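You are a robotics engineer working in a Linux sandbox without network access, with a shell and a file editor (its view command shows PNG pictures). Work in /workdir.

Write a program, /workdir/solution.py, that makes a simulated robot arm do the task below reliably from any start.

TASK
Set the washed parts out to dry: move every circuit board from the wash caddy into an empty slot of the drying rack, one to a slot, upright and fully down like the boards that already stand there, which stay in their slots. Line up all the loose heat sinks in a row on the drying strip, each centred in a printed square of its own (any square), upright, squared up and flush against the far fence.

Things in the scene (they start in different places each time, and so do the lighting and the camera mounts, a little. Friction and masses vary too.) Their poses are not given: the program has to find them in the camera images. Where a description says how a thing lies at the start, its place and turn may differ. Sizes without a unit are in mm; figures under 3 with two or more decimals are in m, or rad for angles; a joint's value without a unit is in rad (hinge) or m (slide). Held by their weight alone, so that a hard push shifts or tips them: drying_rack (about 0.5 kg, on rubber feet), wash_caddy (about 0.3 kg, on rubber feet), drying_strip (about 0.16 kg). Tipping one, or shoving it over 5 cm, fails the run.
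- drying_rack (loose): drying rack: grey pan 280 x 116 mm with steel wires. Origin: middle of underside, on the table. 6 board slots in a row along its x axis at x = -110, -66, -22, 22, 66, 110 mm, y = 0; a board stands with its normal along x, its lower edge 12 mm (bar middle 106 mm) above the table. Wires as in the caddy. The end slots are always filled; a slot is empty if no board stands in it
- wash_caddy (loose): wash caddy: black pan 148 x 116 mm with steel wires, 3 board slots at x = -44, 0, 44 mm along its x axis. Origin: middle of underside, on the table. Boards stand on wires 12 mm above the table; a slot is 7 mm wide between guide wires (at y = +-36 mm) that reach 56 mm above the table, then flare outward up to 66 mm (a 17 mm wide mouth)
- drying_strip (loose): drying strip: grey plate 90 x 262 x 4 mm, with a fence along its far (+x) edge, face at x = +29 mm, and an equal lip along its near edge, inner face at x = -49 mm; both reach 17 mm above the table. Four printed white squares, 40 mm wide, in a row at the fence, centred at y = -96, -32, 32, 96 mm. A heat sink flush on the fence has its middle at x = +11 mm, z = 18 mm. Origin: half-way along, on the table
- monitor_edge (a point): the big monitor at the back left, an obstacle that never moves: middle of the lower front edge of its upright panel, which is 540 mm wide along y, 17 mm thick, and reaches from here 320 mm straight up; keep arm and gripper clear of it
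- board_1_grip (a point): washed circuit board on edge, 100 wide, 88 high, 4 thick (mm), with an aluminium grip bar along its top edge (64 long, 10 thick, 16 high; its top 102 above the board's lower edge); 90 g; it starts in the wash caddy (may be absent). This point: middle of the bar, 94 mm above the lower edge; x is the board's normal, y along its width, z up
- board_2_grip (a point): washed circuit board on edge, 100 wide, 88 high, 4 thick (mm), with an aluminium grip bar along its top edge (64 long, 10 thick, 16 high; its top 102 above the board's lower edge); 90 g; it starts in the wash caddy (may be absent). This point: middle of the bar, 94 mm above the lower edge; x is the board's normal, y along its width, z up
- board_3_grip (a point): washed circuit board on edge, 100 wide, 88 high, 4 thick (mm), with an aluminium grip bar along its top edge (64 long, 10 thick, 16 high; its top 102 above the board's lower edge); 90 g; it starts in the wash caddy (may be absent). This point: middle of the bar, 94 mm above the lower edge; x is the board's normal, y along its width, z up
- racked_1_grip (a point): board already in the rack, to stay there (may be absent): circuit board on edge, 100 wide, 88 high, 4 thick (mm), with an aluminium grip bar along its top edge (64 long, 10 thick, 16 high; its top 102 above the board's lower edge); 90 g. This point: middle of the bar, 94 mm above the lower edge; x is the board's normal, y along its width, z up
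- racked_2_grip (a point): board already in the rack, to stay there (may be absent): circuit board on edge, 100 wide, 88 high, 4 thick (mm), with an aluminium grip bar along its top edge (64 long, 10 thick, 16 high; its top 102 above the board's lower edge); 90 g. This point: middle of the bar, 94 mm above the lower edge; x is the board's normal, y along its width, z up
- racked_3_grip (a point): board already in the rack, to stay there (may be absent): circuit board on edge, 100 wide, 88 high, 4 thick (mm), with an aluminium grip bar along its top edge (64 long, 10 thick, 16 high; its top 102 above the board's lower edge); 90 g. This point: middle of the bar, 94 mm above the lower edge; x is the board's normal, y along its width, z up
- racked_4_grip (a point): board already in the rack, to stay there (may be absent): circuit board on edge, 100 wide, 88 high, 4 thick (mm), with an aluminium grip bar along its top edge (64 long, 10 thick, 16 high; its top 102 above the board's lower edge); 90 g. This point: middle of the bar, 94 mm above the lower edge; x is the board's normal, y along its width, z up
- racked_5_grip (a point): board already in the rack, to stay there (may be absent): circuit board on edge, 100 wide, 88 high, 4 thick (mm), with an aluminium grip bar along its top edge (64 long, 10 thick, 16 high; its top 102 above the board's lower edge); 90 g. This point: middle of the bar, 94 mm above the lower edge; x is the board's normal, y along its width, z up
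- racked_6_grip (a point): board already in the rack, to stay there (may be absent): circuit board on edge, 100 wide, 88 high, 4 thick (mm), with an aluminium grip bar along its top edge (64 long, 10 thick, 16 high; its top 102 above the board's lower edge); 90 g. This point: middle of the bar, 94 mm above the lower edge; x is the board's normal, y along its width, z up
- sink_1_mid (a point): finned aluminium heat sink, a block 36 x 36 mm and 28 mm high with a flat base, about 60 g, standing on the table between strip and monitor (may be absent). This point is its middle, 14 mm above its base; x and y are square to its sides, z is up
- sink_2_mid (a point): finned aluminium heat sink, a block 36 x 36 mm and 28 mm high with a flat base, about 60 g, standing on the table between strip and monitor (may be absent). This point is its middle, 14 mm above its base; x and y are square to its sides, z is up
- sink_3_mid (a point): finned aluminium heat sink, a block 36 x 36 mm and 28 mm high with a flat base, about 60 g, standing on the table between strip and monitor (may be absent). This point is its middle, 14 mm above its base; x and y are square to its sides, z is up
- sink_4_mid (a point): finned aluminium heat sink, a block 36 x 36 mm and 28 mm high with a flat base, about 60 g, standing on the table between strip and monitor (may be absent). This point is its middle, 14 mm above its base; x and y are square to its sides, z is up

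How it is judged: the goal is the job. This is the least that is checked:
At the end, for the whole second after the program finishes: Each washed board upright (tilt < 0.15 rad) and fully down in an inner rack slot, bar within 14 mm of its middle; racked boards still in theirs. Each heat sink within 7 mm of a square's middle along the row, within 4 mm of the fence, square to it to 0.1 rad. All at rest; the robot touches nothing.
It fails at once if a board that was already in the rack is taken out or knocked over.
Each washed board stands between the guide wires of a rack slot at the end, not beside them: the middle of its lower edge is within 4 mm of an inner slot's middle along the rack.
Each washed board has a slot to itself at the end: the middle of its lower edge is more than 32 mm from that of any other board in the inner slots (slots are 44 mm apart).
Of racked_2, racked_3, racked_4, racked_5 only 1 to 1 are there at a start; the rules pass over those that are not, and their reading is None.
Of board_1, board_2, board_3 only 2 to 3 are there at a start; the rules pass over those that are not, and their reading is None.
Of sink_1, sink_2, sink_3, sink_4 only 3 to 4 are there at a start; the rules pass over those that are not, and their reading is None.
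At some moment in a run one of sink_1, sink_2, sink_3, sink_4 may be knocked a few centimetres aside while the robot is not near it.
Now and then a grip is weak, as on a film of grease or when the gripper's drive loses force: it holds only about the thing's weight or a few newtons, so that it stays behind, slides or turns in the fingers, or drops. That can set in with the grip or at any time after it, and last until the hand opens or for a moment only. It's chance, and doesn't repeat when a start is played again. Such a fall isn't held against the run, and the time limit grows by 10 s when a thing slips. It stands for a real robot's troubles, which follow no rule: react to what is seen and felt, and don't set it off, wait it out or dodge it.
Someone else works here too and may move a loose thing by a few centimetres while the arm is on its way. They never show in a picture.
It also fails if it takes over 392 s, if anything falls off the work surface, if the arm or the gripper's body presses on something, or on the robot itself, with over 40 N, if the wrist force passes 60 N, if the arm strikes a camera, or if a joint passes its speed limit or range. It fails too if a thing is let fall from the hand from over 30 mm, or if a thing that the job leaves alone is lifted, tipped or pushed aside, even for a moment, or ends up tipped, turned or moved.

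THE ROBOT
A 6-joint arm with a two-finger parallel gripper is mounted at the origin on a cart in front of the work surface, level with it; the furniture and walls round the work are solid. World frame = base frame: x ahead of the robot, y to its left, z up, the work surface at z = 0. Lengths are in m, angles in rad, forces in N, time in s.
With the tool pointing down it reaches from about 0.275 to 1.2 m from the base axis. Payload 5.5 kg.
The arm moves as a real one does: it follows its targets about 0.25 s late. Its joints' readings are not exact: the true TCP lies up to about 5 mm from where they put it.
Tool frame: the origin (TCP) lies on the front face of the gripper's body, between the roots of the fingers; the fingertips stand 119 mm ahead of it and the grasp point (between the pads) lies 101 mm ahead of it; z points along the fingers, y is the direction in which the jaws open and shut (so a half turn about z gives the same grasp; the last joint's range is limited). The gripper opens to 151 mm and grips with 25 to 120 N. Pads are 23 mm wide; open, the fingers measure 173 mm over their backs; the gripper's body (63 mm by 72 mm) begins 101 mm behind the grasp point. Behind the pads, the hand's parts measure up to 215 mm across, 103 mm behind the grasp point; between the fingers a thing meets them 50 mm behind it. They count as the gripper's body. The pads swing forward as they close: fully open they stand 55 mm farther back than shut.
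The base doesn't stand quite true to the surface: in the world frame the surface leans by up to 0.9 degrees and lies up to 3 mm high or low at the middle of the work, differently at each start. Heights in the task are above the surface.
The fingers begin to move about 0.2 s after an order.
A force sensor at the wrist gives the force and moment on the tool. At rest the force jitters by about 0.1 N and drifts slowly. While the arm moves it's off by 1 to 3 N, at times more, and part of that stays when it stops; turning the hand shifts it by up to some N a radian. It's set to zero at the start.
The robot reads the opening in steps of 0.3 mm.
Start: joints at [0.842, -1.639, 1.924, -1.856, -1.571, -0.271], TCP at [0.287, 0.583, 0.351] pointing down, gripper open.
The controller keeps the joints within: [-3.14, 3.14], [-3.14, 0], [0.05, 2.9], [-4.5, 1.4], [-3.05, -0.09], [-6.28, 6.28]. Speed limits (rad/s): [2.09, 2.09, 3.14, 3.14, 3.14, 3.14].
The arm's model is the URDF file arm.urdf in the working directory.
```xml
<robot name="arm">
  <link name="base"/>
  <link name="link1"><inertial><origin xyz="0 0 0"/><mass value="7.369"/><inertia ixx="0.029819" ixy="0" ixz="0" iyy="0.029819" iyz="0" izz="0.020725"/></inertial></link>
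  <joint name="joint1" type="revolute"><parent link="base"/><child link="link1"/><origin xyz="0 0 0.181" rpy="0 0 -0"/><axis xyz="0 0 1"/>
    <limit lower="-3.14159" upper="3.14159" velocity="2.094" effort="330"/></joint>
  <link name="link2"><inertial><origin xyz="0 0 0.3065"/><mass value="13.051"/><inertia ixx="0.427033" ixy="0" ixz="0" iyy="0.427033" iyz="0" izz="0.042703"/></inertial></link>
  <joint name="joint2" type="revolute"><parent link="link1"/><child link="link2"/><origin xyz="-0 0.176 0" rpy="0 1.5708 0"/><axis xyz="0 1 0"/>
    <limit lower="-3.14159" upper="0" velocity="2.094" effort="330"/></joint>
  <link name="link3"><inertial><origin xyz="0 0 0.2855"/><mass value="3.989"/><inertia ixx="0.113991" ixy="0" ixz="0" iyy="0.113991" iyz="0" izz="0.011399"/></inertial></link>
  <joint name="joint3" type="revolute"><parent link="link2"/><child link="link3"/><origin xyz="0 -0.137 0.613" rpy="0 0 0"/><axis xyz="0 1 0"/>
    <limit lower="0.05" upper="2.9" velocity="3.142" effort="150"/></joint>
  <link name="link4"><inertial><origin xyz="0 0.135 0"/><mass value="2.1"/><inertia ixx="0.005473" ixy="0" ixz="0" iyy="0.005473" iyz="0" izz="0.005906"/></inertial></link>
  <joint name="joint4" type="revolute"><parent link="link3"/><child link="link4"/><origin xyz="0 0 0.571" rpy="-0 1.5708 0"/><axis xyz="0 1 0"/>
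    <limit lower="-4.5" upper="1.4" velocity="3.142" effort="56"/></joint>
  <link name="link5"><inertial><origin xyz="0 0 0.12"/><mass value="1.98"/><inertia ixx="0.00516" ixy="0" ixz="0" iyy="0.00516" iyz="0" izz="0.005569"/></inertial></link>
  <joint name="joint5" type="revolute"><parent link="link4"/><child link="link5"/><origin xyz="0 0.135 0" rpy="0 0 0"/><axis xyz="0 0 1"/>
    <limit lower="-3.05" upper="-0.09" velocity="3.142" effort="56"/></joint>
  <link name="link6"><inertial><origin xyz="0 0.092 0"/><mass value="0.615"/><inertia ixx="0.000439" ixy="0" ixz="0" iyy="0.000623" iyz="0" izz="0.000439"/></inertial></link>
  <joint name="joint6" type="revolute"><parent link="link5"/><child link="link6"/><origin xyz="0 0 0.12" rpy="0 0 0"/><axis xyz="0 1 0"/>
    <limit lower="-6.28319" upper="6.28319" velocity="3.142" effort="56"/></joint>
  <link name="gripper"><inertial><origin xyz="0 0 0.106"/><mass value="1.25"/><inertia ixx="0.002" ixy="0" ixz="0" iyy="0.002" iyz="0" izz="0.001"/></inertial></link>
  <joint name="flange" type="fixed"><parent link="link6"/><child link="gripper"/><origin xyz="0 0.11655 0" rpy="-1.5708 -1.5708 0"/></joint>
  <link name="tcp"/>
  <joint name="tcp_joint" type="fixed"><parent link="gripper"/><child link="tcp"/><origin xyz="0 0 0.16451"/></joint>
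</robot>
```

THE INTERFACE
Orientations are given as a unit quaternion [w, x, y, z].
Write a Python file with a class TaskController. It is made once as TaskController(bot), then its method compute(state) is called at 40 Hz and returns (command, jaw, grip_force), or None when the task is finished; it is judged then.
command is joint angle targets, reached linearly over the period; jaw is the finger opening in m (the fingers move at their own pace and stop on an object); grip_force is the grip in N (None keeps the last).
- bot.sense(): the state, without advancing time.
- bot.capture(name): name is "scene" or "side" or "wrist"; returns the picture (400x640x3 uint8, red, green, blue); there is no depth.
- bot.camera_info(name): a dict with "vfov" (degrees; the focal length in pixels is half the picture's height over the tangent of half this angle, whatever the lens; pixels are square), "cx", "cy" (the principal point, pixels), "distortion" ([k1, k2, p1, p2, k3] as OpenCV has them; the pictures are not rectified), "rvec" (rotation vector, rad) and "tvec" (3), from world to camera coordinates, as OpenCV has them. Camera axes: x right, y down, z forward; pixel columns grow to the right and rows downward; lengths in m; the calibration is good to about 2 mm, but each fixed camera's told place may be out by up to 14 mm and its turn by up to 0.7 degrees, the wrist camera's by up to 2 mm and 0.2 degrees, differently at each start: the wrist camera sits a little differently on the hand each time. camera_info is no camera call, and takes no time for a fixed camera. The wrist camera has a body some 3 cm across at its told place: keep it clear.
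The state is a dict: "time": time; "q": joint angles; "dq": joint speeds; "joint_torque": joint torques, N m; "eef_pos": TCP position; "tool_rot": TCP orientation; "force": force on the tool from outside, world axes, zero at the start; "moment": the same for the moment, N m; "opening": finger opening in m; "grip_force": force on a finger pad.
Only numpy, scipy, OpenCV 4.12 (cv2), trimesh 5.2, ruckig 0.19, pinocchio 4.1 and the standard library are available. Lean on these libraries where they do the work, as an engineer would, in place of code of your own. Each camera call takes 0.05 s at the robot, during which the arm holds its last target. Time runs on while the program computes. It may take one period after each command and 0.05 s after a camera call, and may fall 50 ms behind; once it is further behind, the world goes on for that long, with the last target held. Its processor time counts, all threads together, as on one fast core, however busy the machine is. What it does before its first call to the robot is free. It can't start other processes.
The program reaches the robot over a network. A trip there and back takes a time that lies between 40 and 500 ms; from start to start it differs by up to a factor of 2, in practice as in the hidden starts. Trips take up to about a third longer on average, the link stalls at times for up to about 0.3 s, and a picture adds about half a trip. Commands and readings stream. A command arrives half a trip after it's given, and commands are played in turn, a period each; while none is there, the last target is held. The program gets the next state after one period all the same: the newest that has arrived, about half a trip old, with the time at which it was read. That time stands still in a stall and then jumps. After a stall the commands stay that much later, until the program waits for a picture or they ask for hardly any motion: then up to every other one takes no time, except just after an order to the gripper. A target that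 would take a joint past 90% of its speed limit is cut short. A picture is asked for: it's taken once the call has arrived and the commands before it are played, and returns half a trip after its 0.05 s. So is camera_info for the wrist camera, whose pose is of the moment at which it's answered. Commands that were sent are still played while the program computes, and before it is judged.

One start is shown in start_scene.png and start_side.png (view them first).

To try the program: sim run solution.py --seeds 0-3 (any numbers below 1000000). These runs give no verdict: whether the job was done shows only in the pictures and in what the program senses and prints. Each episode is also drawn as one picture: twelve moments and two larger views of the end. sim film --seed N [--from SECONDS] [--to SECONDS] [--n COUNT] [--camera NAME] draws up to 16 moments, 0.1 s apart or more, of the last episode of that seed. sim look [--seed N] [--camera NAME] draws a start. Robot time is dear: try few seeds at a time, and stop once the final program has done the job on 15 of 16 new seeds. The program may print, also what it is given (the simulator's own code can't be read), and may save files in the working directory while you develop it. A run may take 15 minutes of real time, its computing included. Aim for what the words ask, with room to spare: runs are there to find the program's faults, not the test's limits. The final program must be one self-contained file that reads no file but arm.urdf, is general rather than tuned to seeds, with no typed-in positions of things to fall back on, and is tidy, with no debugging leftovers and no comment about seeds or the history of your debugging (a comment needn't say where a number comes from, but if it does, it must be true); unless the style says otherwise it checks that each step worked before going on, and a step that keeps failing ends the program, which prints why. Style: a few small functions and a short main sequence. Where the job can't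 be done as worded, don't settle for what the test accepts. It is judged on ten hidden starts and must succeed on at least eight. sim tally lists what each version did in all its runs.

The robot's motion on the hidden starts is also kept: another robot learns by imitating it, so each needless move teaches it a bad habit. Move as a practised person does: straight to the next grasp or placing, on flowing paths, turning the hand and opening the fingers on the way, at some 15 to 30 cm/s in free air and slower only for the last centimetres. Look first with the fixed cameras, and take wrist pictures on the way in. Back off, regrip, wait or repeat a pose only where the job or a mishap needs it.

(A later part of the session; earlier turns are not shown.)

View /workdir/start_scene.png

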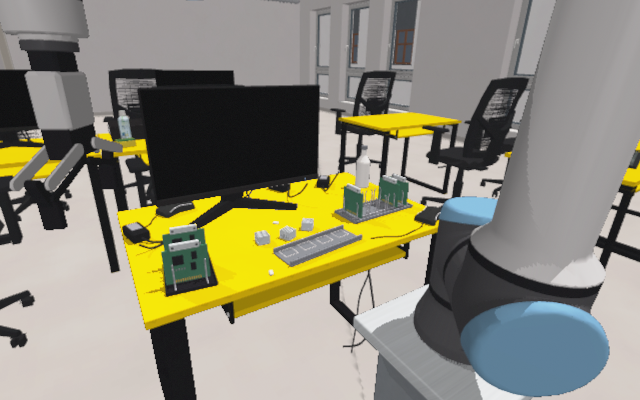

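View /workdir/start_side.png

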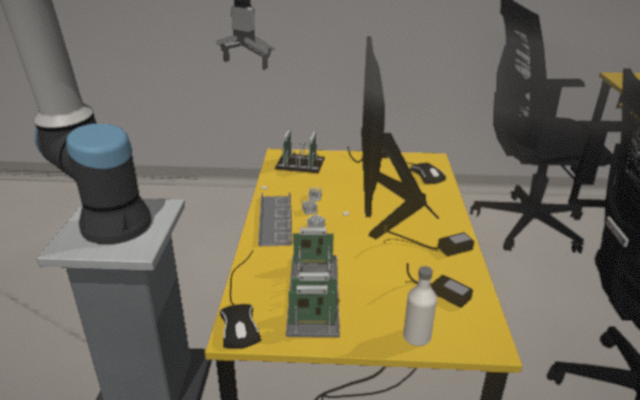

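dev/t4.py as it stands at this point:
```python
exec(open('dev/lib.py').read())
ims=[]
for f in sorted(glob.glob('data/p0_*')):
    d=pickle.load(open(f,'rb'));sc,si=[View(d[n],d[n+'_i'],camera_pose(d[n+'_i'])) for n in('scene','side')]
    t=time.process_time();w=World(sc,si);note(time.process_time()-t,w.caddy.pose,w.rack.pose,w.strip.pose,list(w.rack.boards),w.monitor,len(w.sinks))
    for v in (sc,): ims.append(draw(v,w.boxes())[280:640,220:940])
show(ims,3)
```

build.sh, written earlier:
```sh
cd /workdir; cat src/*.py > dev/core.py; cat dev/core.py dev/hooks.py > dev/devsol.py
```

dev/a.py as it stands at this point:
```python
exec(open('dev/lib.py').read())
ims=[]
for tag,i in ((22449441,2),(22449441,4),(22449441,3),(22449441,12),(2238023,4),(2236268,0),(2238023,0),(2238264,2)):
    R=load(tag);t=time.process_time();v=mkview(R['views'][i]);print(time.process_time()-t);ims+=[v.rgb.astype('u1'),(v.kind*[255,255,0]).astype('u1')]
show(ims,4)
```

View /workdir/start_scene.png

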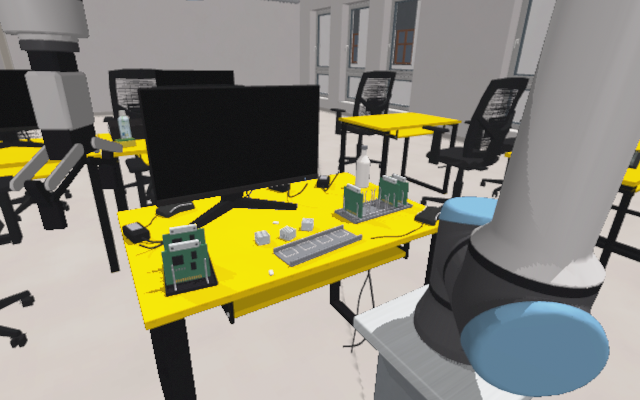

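```bash
cd /workdir; python dev/t4.py; cat dev/tools.py dev/rec.py dev/build.sh; cat data/run_22449441.txt | cut -c1-330 | head -90
```

```text
0.497 [485.4 381.1 0.0 | 0.000 0.000 0.075] [638.1 -214.3 0.0 | 0.000 0.000 -1.500] [474.3 55.4 0.0 | 0.000 0.000 -0.050] [0, 5, 2] [705.0 170.0 120.0 | 0.000 0.000 0.000] 3
0.514 [484.9 415.1 0.0 | 0.000 0.000 0.075] [561.4 -277.3 0.0 | 0.000 0.000 1.400] [470.2 90.9 0.0 | 0.000 0.000 -0.150] [0, 5, 2] [695.0 155.0 115.0 | 0.000 0.000 0.000] 4
0.521 [525.0 283.2 0.0 | 0.000 0.000 0.025] [598.2 -237.5 0.0 | 0.000 0.000 1.450] [439.6 57.3 0.0 | 0.000 0.000 -0.050] [0, 5, 4] [695.0 175.0 120.0 | 0.000 0.000 0.000] 3
0.506 [452.4 382.3 0.0 | 0.000 0.000 -0.125] [588.2 -227.2 0.0 | 0.000 0.000 1.425] [463.8 112.0 0.0 | 0.000 0.000 -0.125] [0, 5, 2] [705.0 175.0 105.0 | 0.000 0.000 0.000] 4
0.492 [490.2 358.7 0.0 | 0.000 0.000 -0.125] [579.2 -281.5 0.0 | 0.000 0.000 1.450] [409.7 76.1 0.0 | 0.000 0.000 0.025] [0, 5, 4] [695.0 175.0 105.0 | 0.000 0.000 0.000] 4
0.507 [469.9 348.0 0.0 | 0.000 0.000 -0.100] [596.1 -262.7 0.0 | 0.000 0.000 1.500] [445.5 74.2 0.0 | 0.000 0.000 -0.075] [0, 5, 1] [690.0 185.0 120.0 | 0.000 0.000 0.000] 4
0.499 [466.7 378.8 0.0 | 0.000 0.000 0.075] [548.6 -228.3 0.0 | 0.000 0.000 1.475] [432.6 59.7 0.0 | 0.000 0.000 -0.075] [0, 5, 3] [685.0 170.0 110.0 | 0.000 0.000 0.000] 3
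0.496 [510.5 397.9 0.0 | 0.000 0.000 -0.075] [611.0 -216.8 0.0 | 0.000 0.000 -1.475] [473.2 53.0 0.0 | 0.000 0.000 -0.100] [0, 5, 4] [685.0 185.0 110.0 | 0.000 0.000 0.000] 3
0.510 [475.2 414.6 0.0 | 0.000 0.000 -0.125] [577.9 -261.4 0.0 | 0.000 0.000 1.625] [429.6 73.6 0.0 | 0.000 0.000 0.025] [0, 5, 4] [705.0 175.0 110.0 | 0.000 0.000 0.000] 4
0.496 [482.6 313.6 0.0 | 0.000 0.000 -0.275] [571.7 -258.8 0.0 | 0.000 0.000 1.450] [464.6 67.9 0.0 | 0.000 0.000 0.000] [0, 5, 4] [695.0 185.0 120.0 | 0.000 0.000 0.000] 3
0.487 [491.3 323.2 0.0 | 0.000 0.000 -0.125] [565.1 -252.5 0.0 | 0.000 0.000 -1.425] [443.7 38.4 0.0 | 0.000 0.000 0.025] [0, 5, 4] [710.0 175.0 105.0 | 0.000 0.000 0.000] 3
0.493 [468.4 394.0 0.0 | 0.000 0.000 0.125] [662.5 -255.3 0.0 | 0.000 0.000 1.525] [499.9 28.8 0.0 | 0.000 0.000 0.075] [0, 5, 3] [715.0 185.0 125.0 | 0.000 0.000 0.000] 4
import pickle,time,glob,sys
np.set_printoptions(precision=4,suppress=True,linewidth=200)
def camof(i): return inv(pose(*i['tvec'],*i['rvec']))
def draw(view,boxes,others=(),k=2,im=None,col=None):
    if im is None: im=cv2.resize(view.rgb,None,fx=k,fy=k,interpolation=cv2.INTER_CUBIC).clip(0,255).astype('u1')
    if not boxes: return im
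    e=visible_edges(view,boxes,others)
    for p,c in zip(e.pixels,e.channel):
        cv2.circle(im,tuple(np.round(((p+.5)*k-.5)*8).astype(int)),8,col or [(255,0,0),(255,0,255),(0,255,255)][c],-1,cv2.LINE_AA,3)
    return im
def show(ims,n=2,name='data/v.png'):
    ims=list(ims)
    while len(ims)%n: ims.append(ims[0]*0)
    cv2.imwrite(name,np.vstack([np.hstack(ims[i:i+n]) for i in range(0,len(ims),n)])[...,::-1])
def pv(T): return np.r_[T[:3,3]*1000,Rotation.from_matrix(T[:3,:3]).as_euler('xyz')].round(3)
import pickle,os
def load(tag):
    if os.path.exists('data/run_%s.pkl'%tag): return pickle.load(open('data/run_%s.pkl'%tag,'rb'))
    R={'views':[],'log':[]};f=open('data/run_%s.pks'%tag,'rb')
    while True:
        try:k,x=pickle.load(f)
        except Exception:return R
        R['views'].append(x) if k=='v' else R['log'].extend(x)
cd /workdir; cat src/*.py > dev/core.py; cat dev/core.py dev/hooks.py > dev/devsol.py
   0.1 VIEW 0
   0.1 VIEW 1
   0.1 world [490.3 323.1 0.0 | 0.000 0.000 -0.125] [567.4 -255.0 0.0 | 0.000 0.000 -1.425] [0, 5, 4] [444.4 37.0 0.0 | 0.000 0.000 0.000] [710.0 175.0 105.0 | 0.000 0.000 0.000] [568.0 139.5 14.0 | 0.000 0.000 0.000] [540.2 38.3 14.0 | 0.000 0.000 0.600] [555.4 207.6 14.0 | 0.000 0.000 -0.300]
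   0.1 STEP fetch_board
   0.1 route 0.000 0.030
   3.3 look lag 0.08 [490.4 323.0 271.8 | -3.142 0.000 1.446]
   3.3 VIEW 2
   3.3 caddy [495.5 312.1 -0.6 | -0.000 0.000 -0.049] 0.840 was [490.3 323.1 0.0 | 0.000 0.000 -0.125] [(0, 0.65, False), (1, 0.86, True), (2, 0.47, True)]
   3.3    boards {0: '[0.9 1.3 0.0 | -0.000 0.022 -0.006]', 1: '[0.9 5.3 -0.0 | 0.000 -0.022 -0.004]', 2: '[1.0 0.9 -0.0 | -0.000 0.026 -0.003]'}
   3.3 route 0.000 0.020
   5.5 grip True True 0 0.009 [2.008 0.809 3.152] [496.3 317.4 206.3 | -3.141 0.000 1.519]
   5.5 route 0.135 0.022
   8.6 STEP rack_board
   8.6 route 0.000 0.030
   9.3 look lag 0.13 [570.6 -276.8 331.7 | 3.141 -0.000 -2.996]
   9.3 VIEW 3
   9.3   held firm [0.4 -2.4 0.0 | -0.000 -0.000 -0.001] 0.592 0.678
   9.3   held best [0.4 -2.4 0.0 | -0.000 -0.000 -0.001] 0.592 0.798
   9.3 rack [569.2 -271.7 1.3 | -0.002 -0.001 -1.440] 0.721 was [567.4 -255.0 0.0 | 0.000 0.000 -1.425] [(0, 0.49, False), (1, 0.19, False), (2, 0.07, False), (3, 0.15, False), (4, 0.7, True), (5, 0.69, True)]
   9.3    boards {4: '[-1.2 1.7 -0.1 | -0.001 -0.022 -0.002]', 5: '[-1.1 -1.5 -0.1 | -0.001 -0.028 -0.001]'}
  11.7 put True [-1.043  3.925 -1.545] 0.009 26.656
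  14.3 probe board 3.337
  14.8 STEP fetch_board
  14.8 route 0.000 0.013
  17.7 look lag 0.08 [451.6 314.4 271.3 | -3.141 0.000 1.522]
  17.7 VIEW 4
  17.7 caddy [497.4 312.1 -0.2 | -0.004 0.000 -0.052] 0.603 was [495.5 312.1 -0.6 | -0.000 0.000 -0.049] [(0, 0.8, True), (1, 0.08, False), (2, 0.48, False)]
  17.7    boards {0: '[0.7 1.0 -0.0 | 0.000 -0.012 -0.001]'}
  17.7 STEP hunt_board
  17.7 route 0.000 0.030
  21.0 look lag 0.07 [586.5 -249.9 360.2 | 3.142 -0.000 -3.141]
  21.0 VIEW 5
  21.0   around caddy 0.000 0 [0.0 -0.0 -0.0 | -0.000 0.000 -0.000]
  21.0   around rack 0.900 150 [-3.2 -0.5 0.0 | 0.000 0.000 0.000]
  21.0   around strip 1.000 67 [1.5 -10.0 -0.0 | 0.000 0.000 0.006]
  21.0 rack [568.2 -268.6 2.0 | 0.001 -0.003 -1.440] 0.888 was [568.3 -268.6 1.4 | -0.001 -0.001 -1.440] [(0, 0.48, False), (1, 0.04, False), (2, 0.73, True), (3, 0.11, False), (4, 0.72, True), (5, 0.71, True)]
  21.0    boards {2: '[3.5 0.4 -0.0 | 0.000 0.009 0.001]', 4: '[0.8 1.9 -0.1 | -0.001 -0.028 0.001]', 5: '[0.7 -1.1 -0.1 | -0.000 -0.038 -0.001]'}
  21.0   fallen [555.2 -225.7 7.6 | 3.141 -1.295 -1.429] 0.000 flat [555.8 -220.3 6.9 | 0.005 -1.532 1.739] 0.208
  21.0   fallen [555.2 -225.7 7.6 | 3.141 -1.295 -1.429] 0.000 flat [555.8 -220.3 6.9 | 0.005 -1.532 1.739] 0.208
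  21.0 route 0.000 0.030
  23.6 look lag 0.08 [544.4 37.1 359.8 | -3.142 0.000 -3.142]
  23.6 VIEW 6
  23.6   around caddy 0.689 108 [-0.0 0.4 -0.1 | -0.000 0.000 0.001]
  23.6   around rack 0.973 75 [2.6 1.6 0.0 | -0.000 0.000 0.000]
  23.6   around strip 1.000 101 [1.5 -1.8 -0.0 | -0.000 0.000 0.001]
  23.6   fallen [555.7 -163.0 103.5 | 0.000 0.052 1.708] 0.905 flat [549.7 -125.4 6.7 | -0.006 -1.539 -1.394] 0.257
  23.6   fallen [530.5 268.0 12.1 | 0.058 -1.045 1.518] 0.501 flat [521.0 258.2 5.3 | -0.018 -1.532 1.512] 0.297
  23.6 STEP fetch_fallen_board
  23.6 route 0.000 0.030
  25.8 look lag 0.08 [576.0 -165.4 310.5 | 3.142 -0.000 3.142]
  25.8 VIEW 7
  25.8   around caddy 0.000 0 [0.0 -0.0 -0.0 | -0.000 0.000 -0.000]
  25.8   around rack 0.990 102 [-1.2 -0.9 0.0 | -0.000 -0.000 0.000]
  25.8   around strip 1.000 91 [-0.8 1.4 0.0 | -0.000 -0.000 -0.000]
  25.8   fallen [540.0 -141.2 71.2 | -0.069 -0.090 1.705] 0.533 flat [527.5 -179.8 6.8 | -0.060 -1.533 1.010] 0.058
  25.8   fallen [540.0 -141.2 71.2 | -0.069 -0.090 1.705] 0.533 flat [527.5 -179.8 6.8 | -0.060 -1.533 1.010] 0.058
  25.8   sink False [544.2 23.8 14.3 | 0.001 0.000 1.991] 0.949 234
  25.8 MISHAP the fingers have no room round the fallen board
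  25.8 STEP fetch_board
  25.8 route 0.000 0.030
  29.1 look lag 0.12 [453.5 315.3 271.6 | -3.141 0.004 1.519]
  29.1 VIEW 8
  29.1 caddy [497.4 312.2 -0.5 | -0.004 0.000 -0.052] 0.596 was [497.4 312.1 -0.2 | -0.004 0.000 -0.052] [(0, 0.8, True), (1, 0.07, False), (2, 0.48, False)]
  29.1 MISHAP the caddy was not recognised
  29.1 STEP fetch_board
  29.1 route 0.000 0.030
  30.2 look lag 0.00 [453.5 315.2 271.6 | -3.141 0.004 1.519]
  30.2 VIEW 9
  30.2 caddy [497.4 312.0 -0.5 | -0.003 -0.000 -0.050] 0.598 was [497.4 312.1 -0.2 | -0.004 0.000 -0.052] [(0, 0.78, True), (1, 0.11, False), (2, 0.48, False)]
  30.2 MISHAP the caddy was not recognised
  30.2 STEP fetch_board
  30.2 route 0.000 0.030
  31.4 look lag 0.01 [453.5 315.2 271.6 | -3.141 0.004 1.519]
  31.4 VIEW 10
  31.4 caddy [497.4 312.0 -0.6 | -0.003 -0.000 -0.050] 0.601 was [497.4 312.1 -0.2 | -0.004 0.000 -0.052] [(0, 0.79, True), (1, 0.12, False), (2, 0.48, False)]
  31.4    boards {0: '[0.8 0.9 -0.0 | 0.000 -0.012 -0.002]'}
  31.4 route 0.000 0.030
  33.5 grip True True 0 0.009 [0.158 0.736 3.253] [453.9 315.7 206.3 | 3.141 0.003 1.519]
  33.5 route 0.090 0.019
  36.5 STEP rack_board
  36.5 route 0.000 0.030
  37.2 look lag 0.12 [571.6 -291.1 333.8 | -3.138 0.001 -3.010]
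  37.2 VIEW 11
  37.2   held firm [0.6 -0.8 0.0 | -0.000 0.000 -0.001] 0.671 0.682
  37.2   held best [0.6 -0.8 0.0 | -0.000 0.000 -0.001] 0.671 0.802
  37.2 rack [568.9 -270.1 0.6 | -0.000 -0.005 -1.440] 0.902 was [569.1 -269.9 2.0 | 0.001 -0.003 -1.439] [(0, 0.46, False), (1, 0.19, False), (2, 0.54, True), (3, 0.16, None), (4, 0.55, True), (5, 0.51, True)]
  37.2    boards {2: '[2.2 0.6 -0.0 | -0.000 0.033 0.003]', 4: '[-0.8 2.0 -0.1 | -0.001 -0.014 -0.000]', 5: '[-0.3 -1.6 -0.0 | -0.001 -0.020 0.008]'}
  39.4 put True [-1.324  4.912 -1.155] 0.009 26.789
  42.0 probe board 3.132
  42.5 STEP check_rack
```

```bash
cd /workdir; cat > dev/t5.py <<'E'
exec(open('dev/lib.py').read())
ims=[]
for tag,ids in (('22449441',(2,3,4,5,8,11,12)),('22449431',(2,3,4,5))):
    R=load(tag);w=World(mkview(R['views'][0]),mkview(R['views'][1]))
    for i in ids:
        v=mkview(R['views'][i]);h=w.caddy if v.eye[1]>0 else w.rack
        t=time.process_time()
        try:w.see_holder(v,h)
        except Mishap as m:print(m)
        print(tag,i,time.process_time()-t)
        ims.append(draw(v,h.boxes(),k=1))
show(ims,3)
E
python dev/t5.py
```

View /workdir/data/v.png

```text
caddy [495.6 312.2 -0.4 | -0.000 0.001 -0.048] 0.975 was [494.2 320.3 0.0 | 0.000 0.000 -0.125] [(0, 0.95, True), (1, 0.91, True), (2, 0.76, True)]
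   boards {0: '[0.7 0.9 0.0 | -0.001 0.019 -0.013]', 1: '[0.8 5.1 -0.1 | -0.001 0.004 -0.001]', 2: '[1.1 0.6 -0.1 | -0.003 0.001 0.004]'}
22449441 2 0.09847252499999981
rack [569.2 -271.7 1.3 | -0.002 -0.001 -1.440] 0.933 was [565.4 -252.6 0.0 | 0.000 0.000 -1.425] [(0, 0.85, True), (1, 0.19, False), (2, 0.08, False), (3, 0.22, False), (4, 0.95, True), (5, 0.9, True)]
   boards {0: '[-0.2 -1.4 -0.1 | 0.001 0.032 0.003]', 4: '[-1.2 2.0 -0.1 | -0.000 -0.022 -0.003]', 5: '[-1.0 -1.0 -0.1 | -0.000 -0.032 -0.002]'}
22449441 3 0.12771355800000017
caddy [497.4 312.1 -0.3 | -0.004 0.000 -0.051] 0.956 was [495.6 312.2 -0.4 | -0.000 0.001 -0.048] [(0, 0.93, True), (1, 0.08, False), (2, 0.65, True)]
   boards {0: '[0.7 0.9 -0.1 | -0.001 0.003 0.002]', 2: '[0.7 0.1 -0.1 | -0.002 -0.021 0.002]'}
22449441 4 0.10827197200000005
rack [568.4 -270.3 2.1 | 0.001 -0.003 -1.440] 1.000 was [569.2 -271.7 1.3 | -0.002 -0.001 -1.440] [(0, 0.82, True), (1, 0.04, False), (2, 0.86, True), (3, 0.11, False), (4, 0.91, True), (5, 0.86, True)]
   boards {0: '[0.1 -1.4 -0.1 | 0.000 0.022 0.002]', 2: '[1.9 0.6 -0.0 | 0.001 0.010 0.000]', 4: '[-0.9 2.4 -0.1 | -0.000 -0.028 -0.001]', 5: '[-1.0 -1.0 -0.1 | -0.000 -0.038 -0.001]'}
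22449441 5 0.13237155999999994
caddy [497.4 312.2 -0.4 | -0.004 0.000 -0.051] 0.947 was [497.4 312.1 -0.3 | -0.004 0.000 -0.051] [(0, 0.92, True), (1, 0.1, False), (2, 0.65, True)]
   boards {0: '[0.7 0.8 -0.1 | -0.001 0.005 0.001]', 2: '[0.8 -0.0 -0.1 | -0.002 -0.021 0.001]'}
22449441 8 0.09236053000000011
rack [568.8 -269.9 1.4 | -0.002 -0.004 -1.440] 0.922 was [568.4 -270.3 2.1 | 0.001 -0.003 -1.440] [(0, 0.8, True), (1, 0.2, False), (2, 0.74, True), (3, 0.38, False), (4, 0.92, True), (5, 0.82, True)]
   boards {0: '[0.3 -0.9 -0.1 | -0.001 0.038 0.000]', 2: '[2.5 0.4 -0.1 | 0.000 0.029 0.008]', 4: '[-0.6 1.9 -0.1 | -0.001 -0.013 0.000]', 5: '[-0.4 -1.0 -0.0 | 0.000 -0.022 -0.000]'}
22449441 11 0.14656306399999997
rack [568.7 -269.3 1.7 | -0.003 -0.004 -1.440] 0.965 was [568.8 -269.9 1.4 | -0.002 -0.004 -1.440] [(0, 0.69, True), (1, 0.09, False), (2, 0.91, True), (3, 0.93, True), (4, 0.88, True), (5, 0.84, True)]
   boards {0: '[0.1 -1.6 -0.1 | 0.001 0.017 0.004]', 2: '[1.7 1.2 -0.1 | 0.000 0.003 -0.002]', 3: '[-5.8 0.9 -0.1 | 0.001 -0.086 -0.004]', 4: '[-0.9 2.3 -0.1 | 0.002 -0.035 -0.001]', 5: '[-1.0 -0.8 -0.2 | 0.002 -0.046 -0.003]'}
22449441 12 0.1411990190000001
caddy [466.1 366.0 1.5 | 0.001 -0.001 -0.066] 0.988 was [452.2 382.0 0.0 | 0.000 0.000 -0.075] [(0, 0.08, False), (1, 0.64, True), (2, 0.81, True)]
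   boards {1: '[-1.2 1.5 -0.0 | -0.000 -0.014 -0.001]', 2: '[-0.6 -2.1 -0.1 | -0.002 -0.027 0.007]'}
22449431 2 0.09206996200000006
rack [620.7 -259.6 -2.1 | 0.002 -0.001 1.442] 0.939 was [588.1 -227.1 0.0 | 0.000 0.000 1.425] [(0, 0.86, True), (1, 0.04, False), (2, 0.33, True), (3, 0.16, False), (4, 0.14, False), (5, 0.74, True)]
   boards {0: '[0.1 1.8 -0.0 | -0.001 0.022 -0.006]', 2: '[-0.8 0.9 -0.0 | -0.001 0.001 0.008]', 5: '[-0.9 3.0 -0.1 | -0.003 -0.043 0.011]'}
22449431 3 0.12755565699999982
caddy [465.3 366.8 0.9 | 0.005 0.001 -0.068] 0.905 was [466.1 366.0 1.5 | 0.001 -0.001 -0.066] [(0, 0.14, False), (1, 0.12, False), (2, 0.93, True)]
   boards {2: '[-0.7 -1.7 -0.0 | 0.000 -0.018 -0.005]'}
22449431 4 0.08175227300000021
rack [620.7 -259.8 -1.7 | 0.003 -0.004 1.442] 0.966 was [620.7 -259.6 -2.1 | 0.002 -0.001 1.442] [(0, 0.81, True), (1, 0.92, False), (2, 0.9, True), (3, 0.32, True), (4, 0.05, False), (5, 0.8, True)]
   boards {0: '[0.5 1.9 -0.1 | -0.002 0.037 0.000]', 1: '[5.2 7.5 -0.1 | 0.000 0.084 -0.004]', 2: '[0.3 1.6 -0.1 | -0.000 0.015 -0.000]', 3: '[-4.8 12.6 0.0 | 0.001 -0.125 -0.012]', 5: '[-0.3 3.4 -0.1 | -0.001 -0.029 0.002]'}
22449431 5 0.12623511700000023
```

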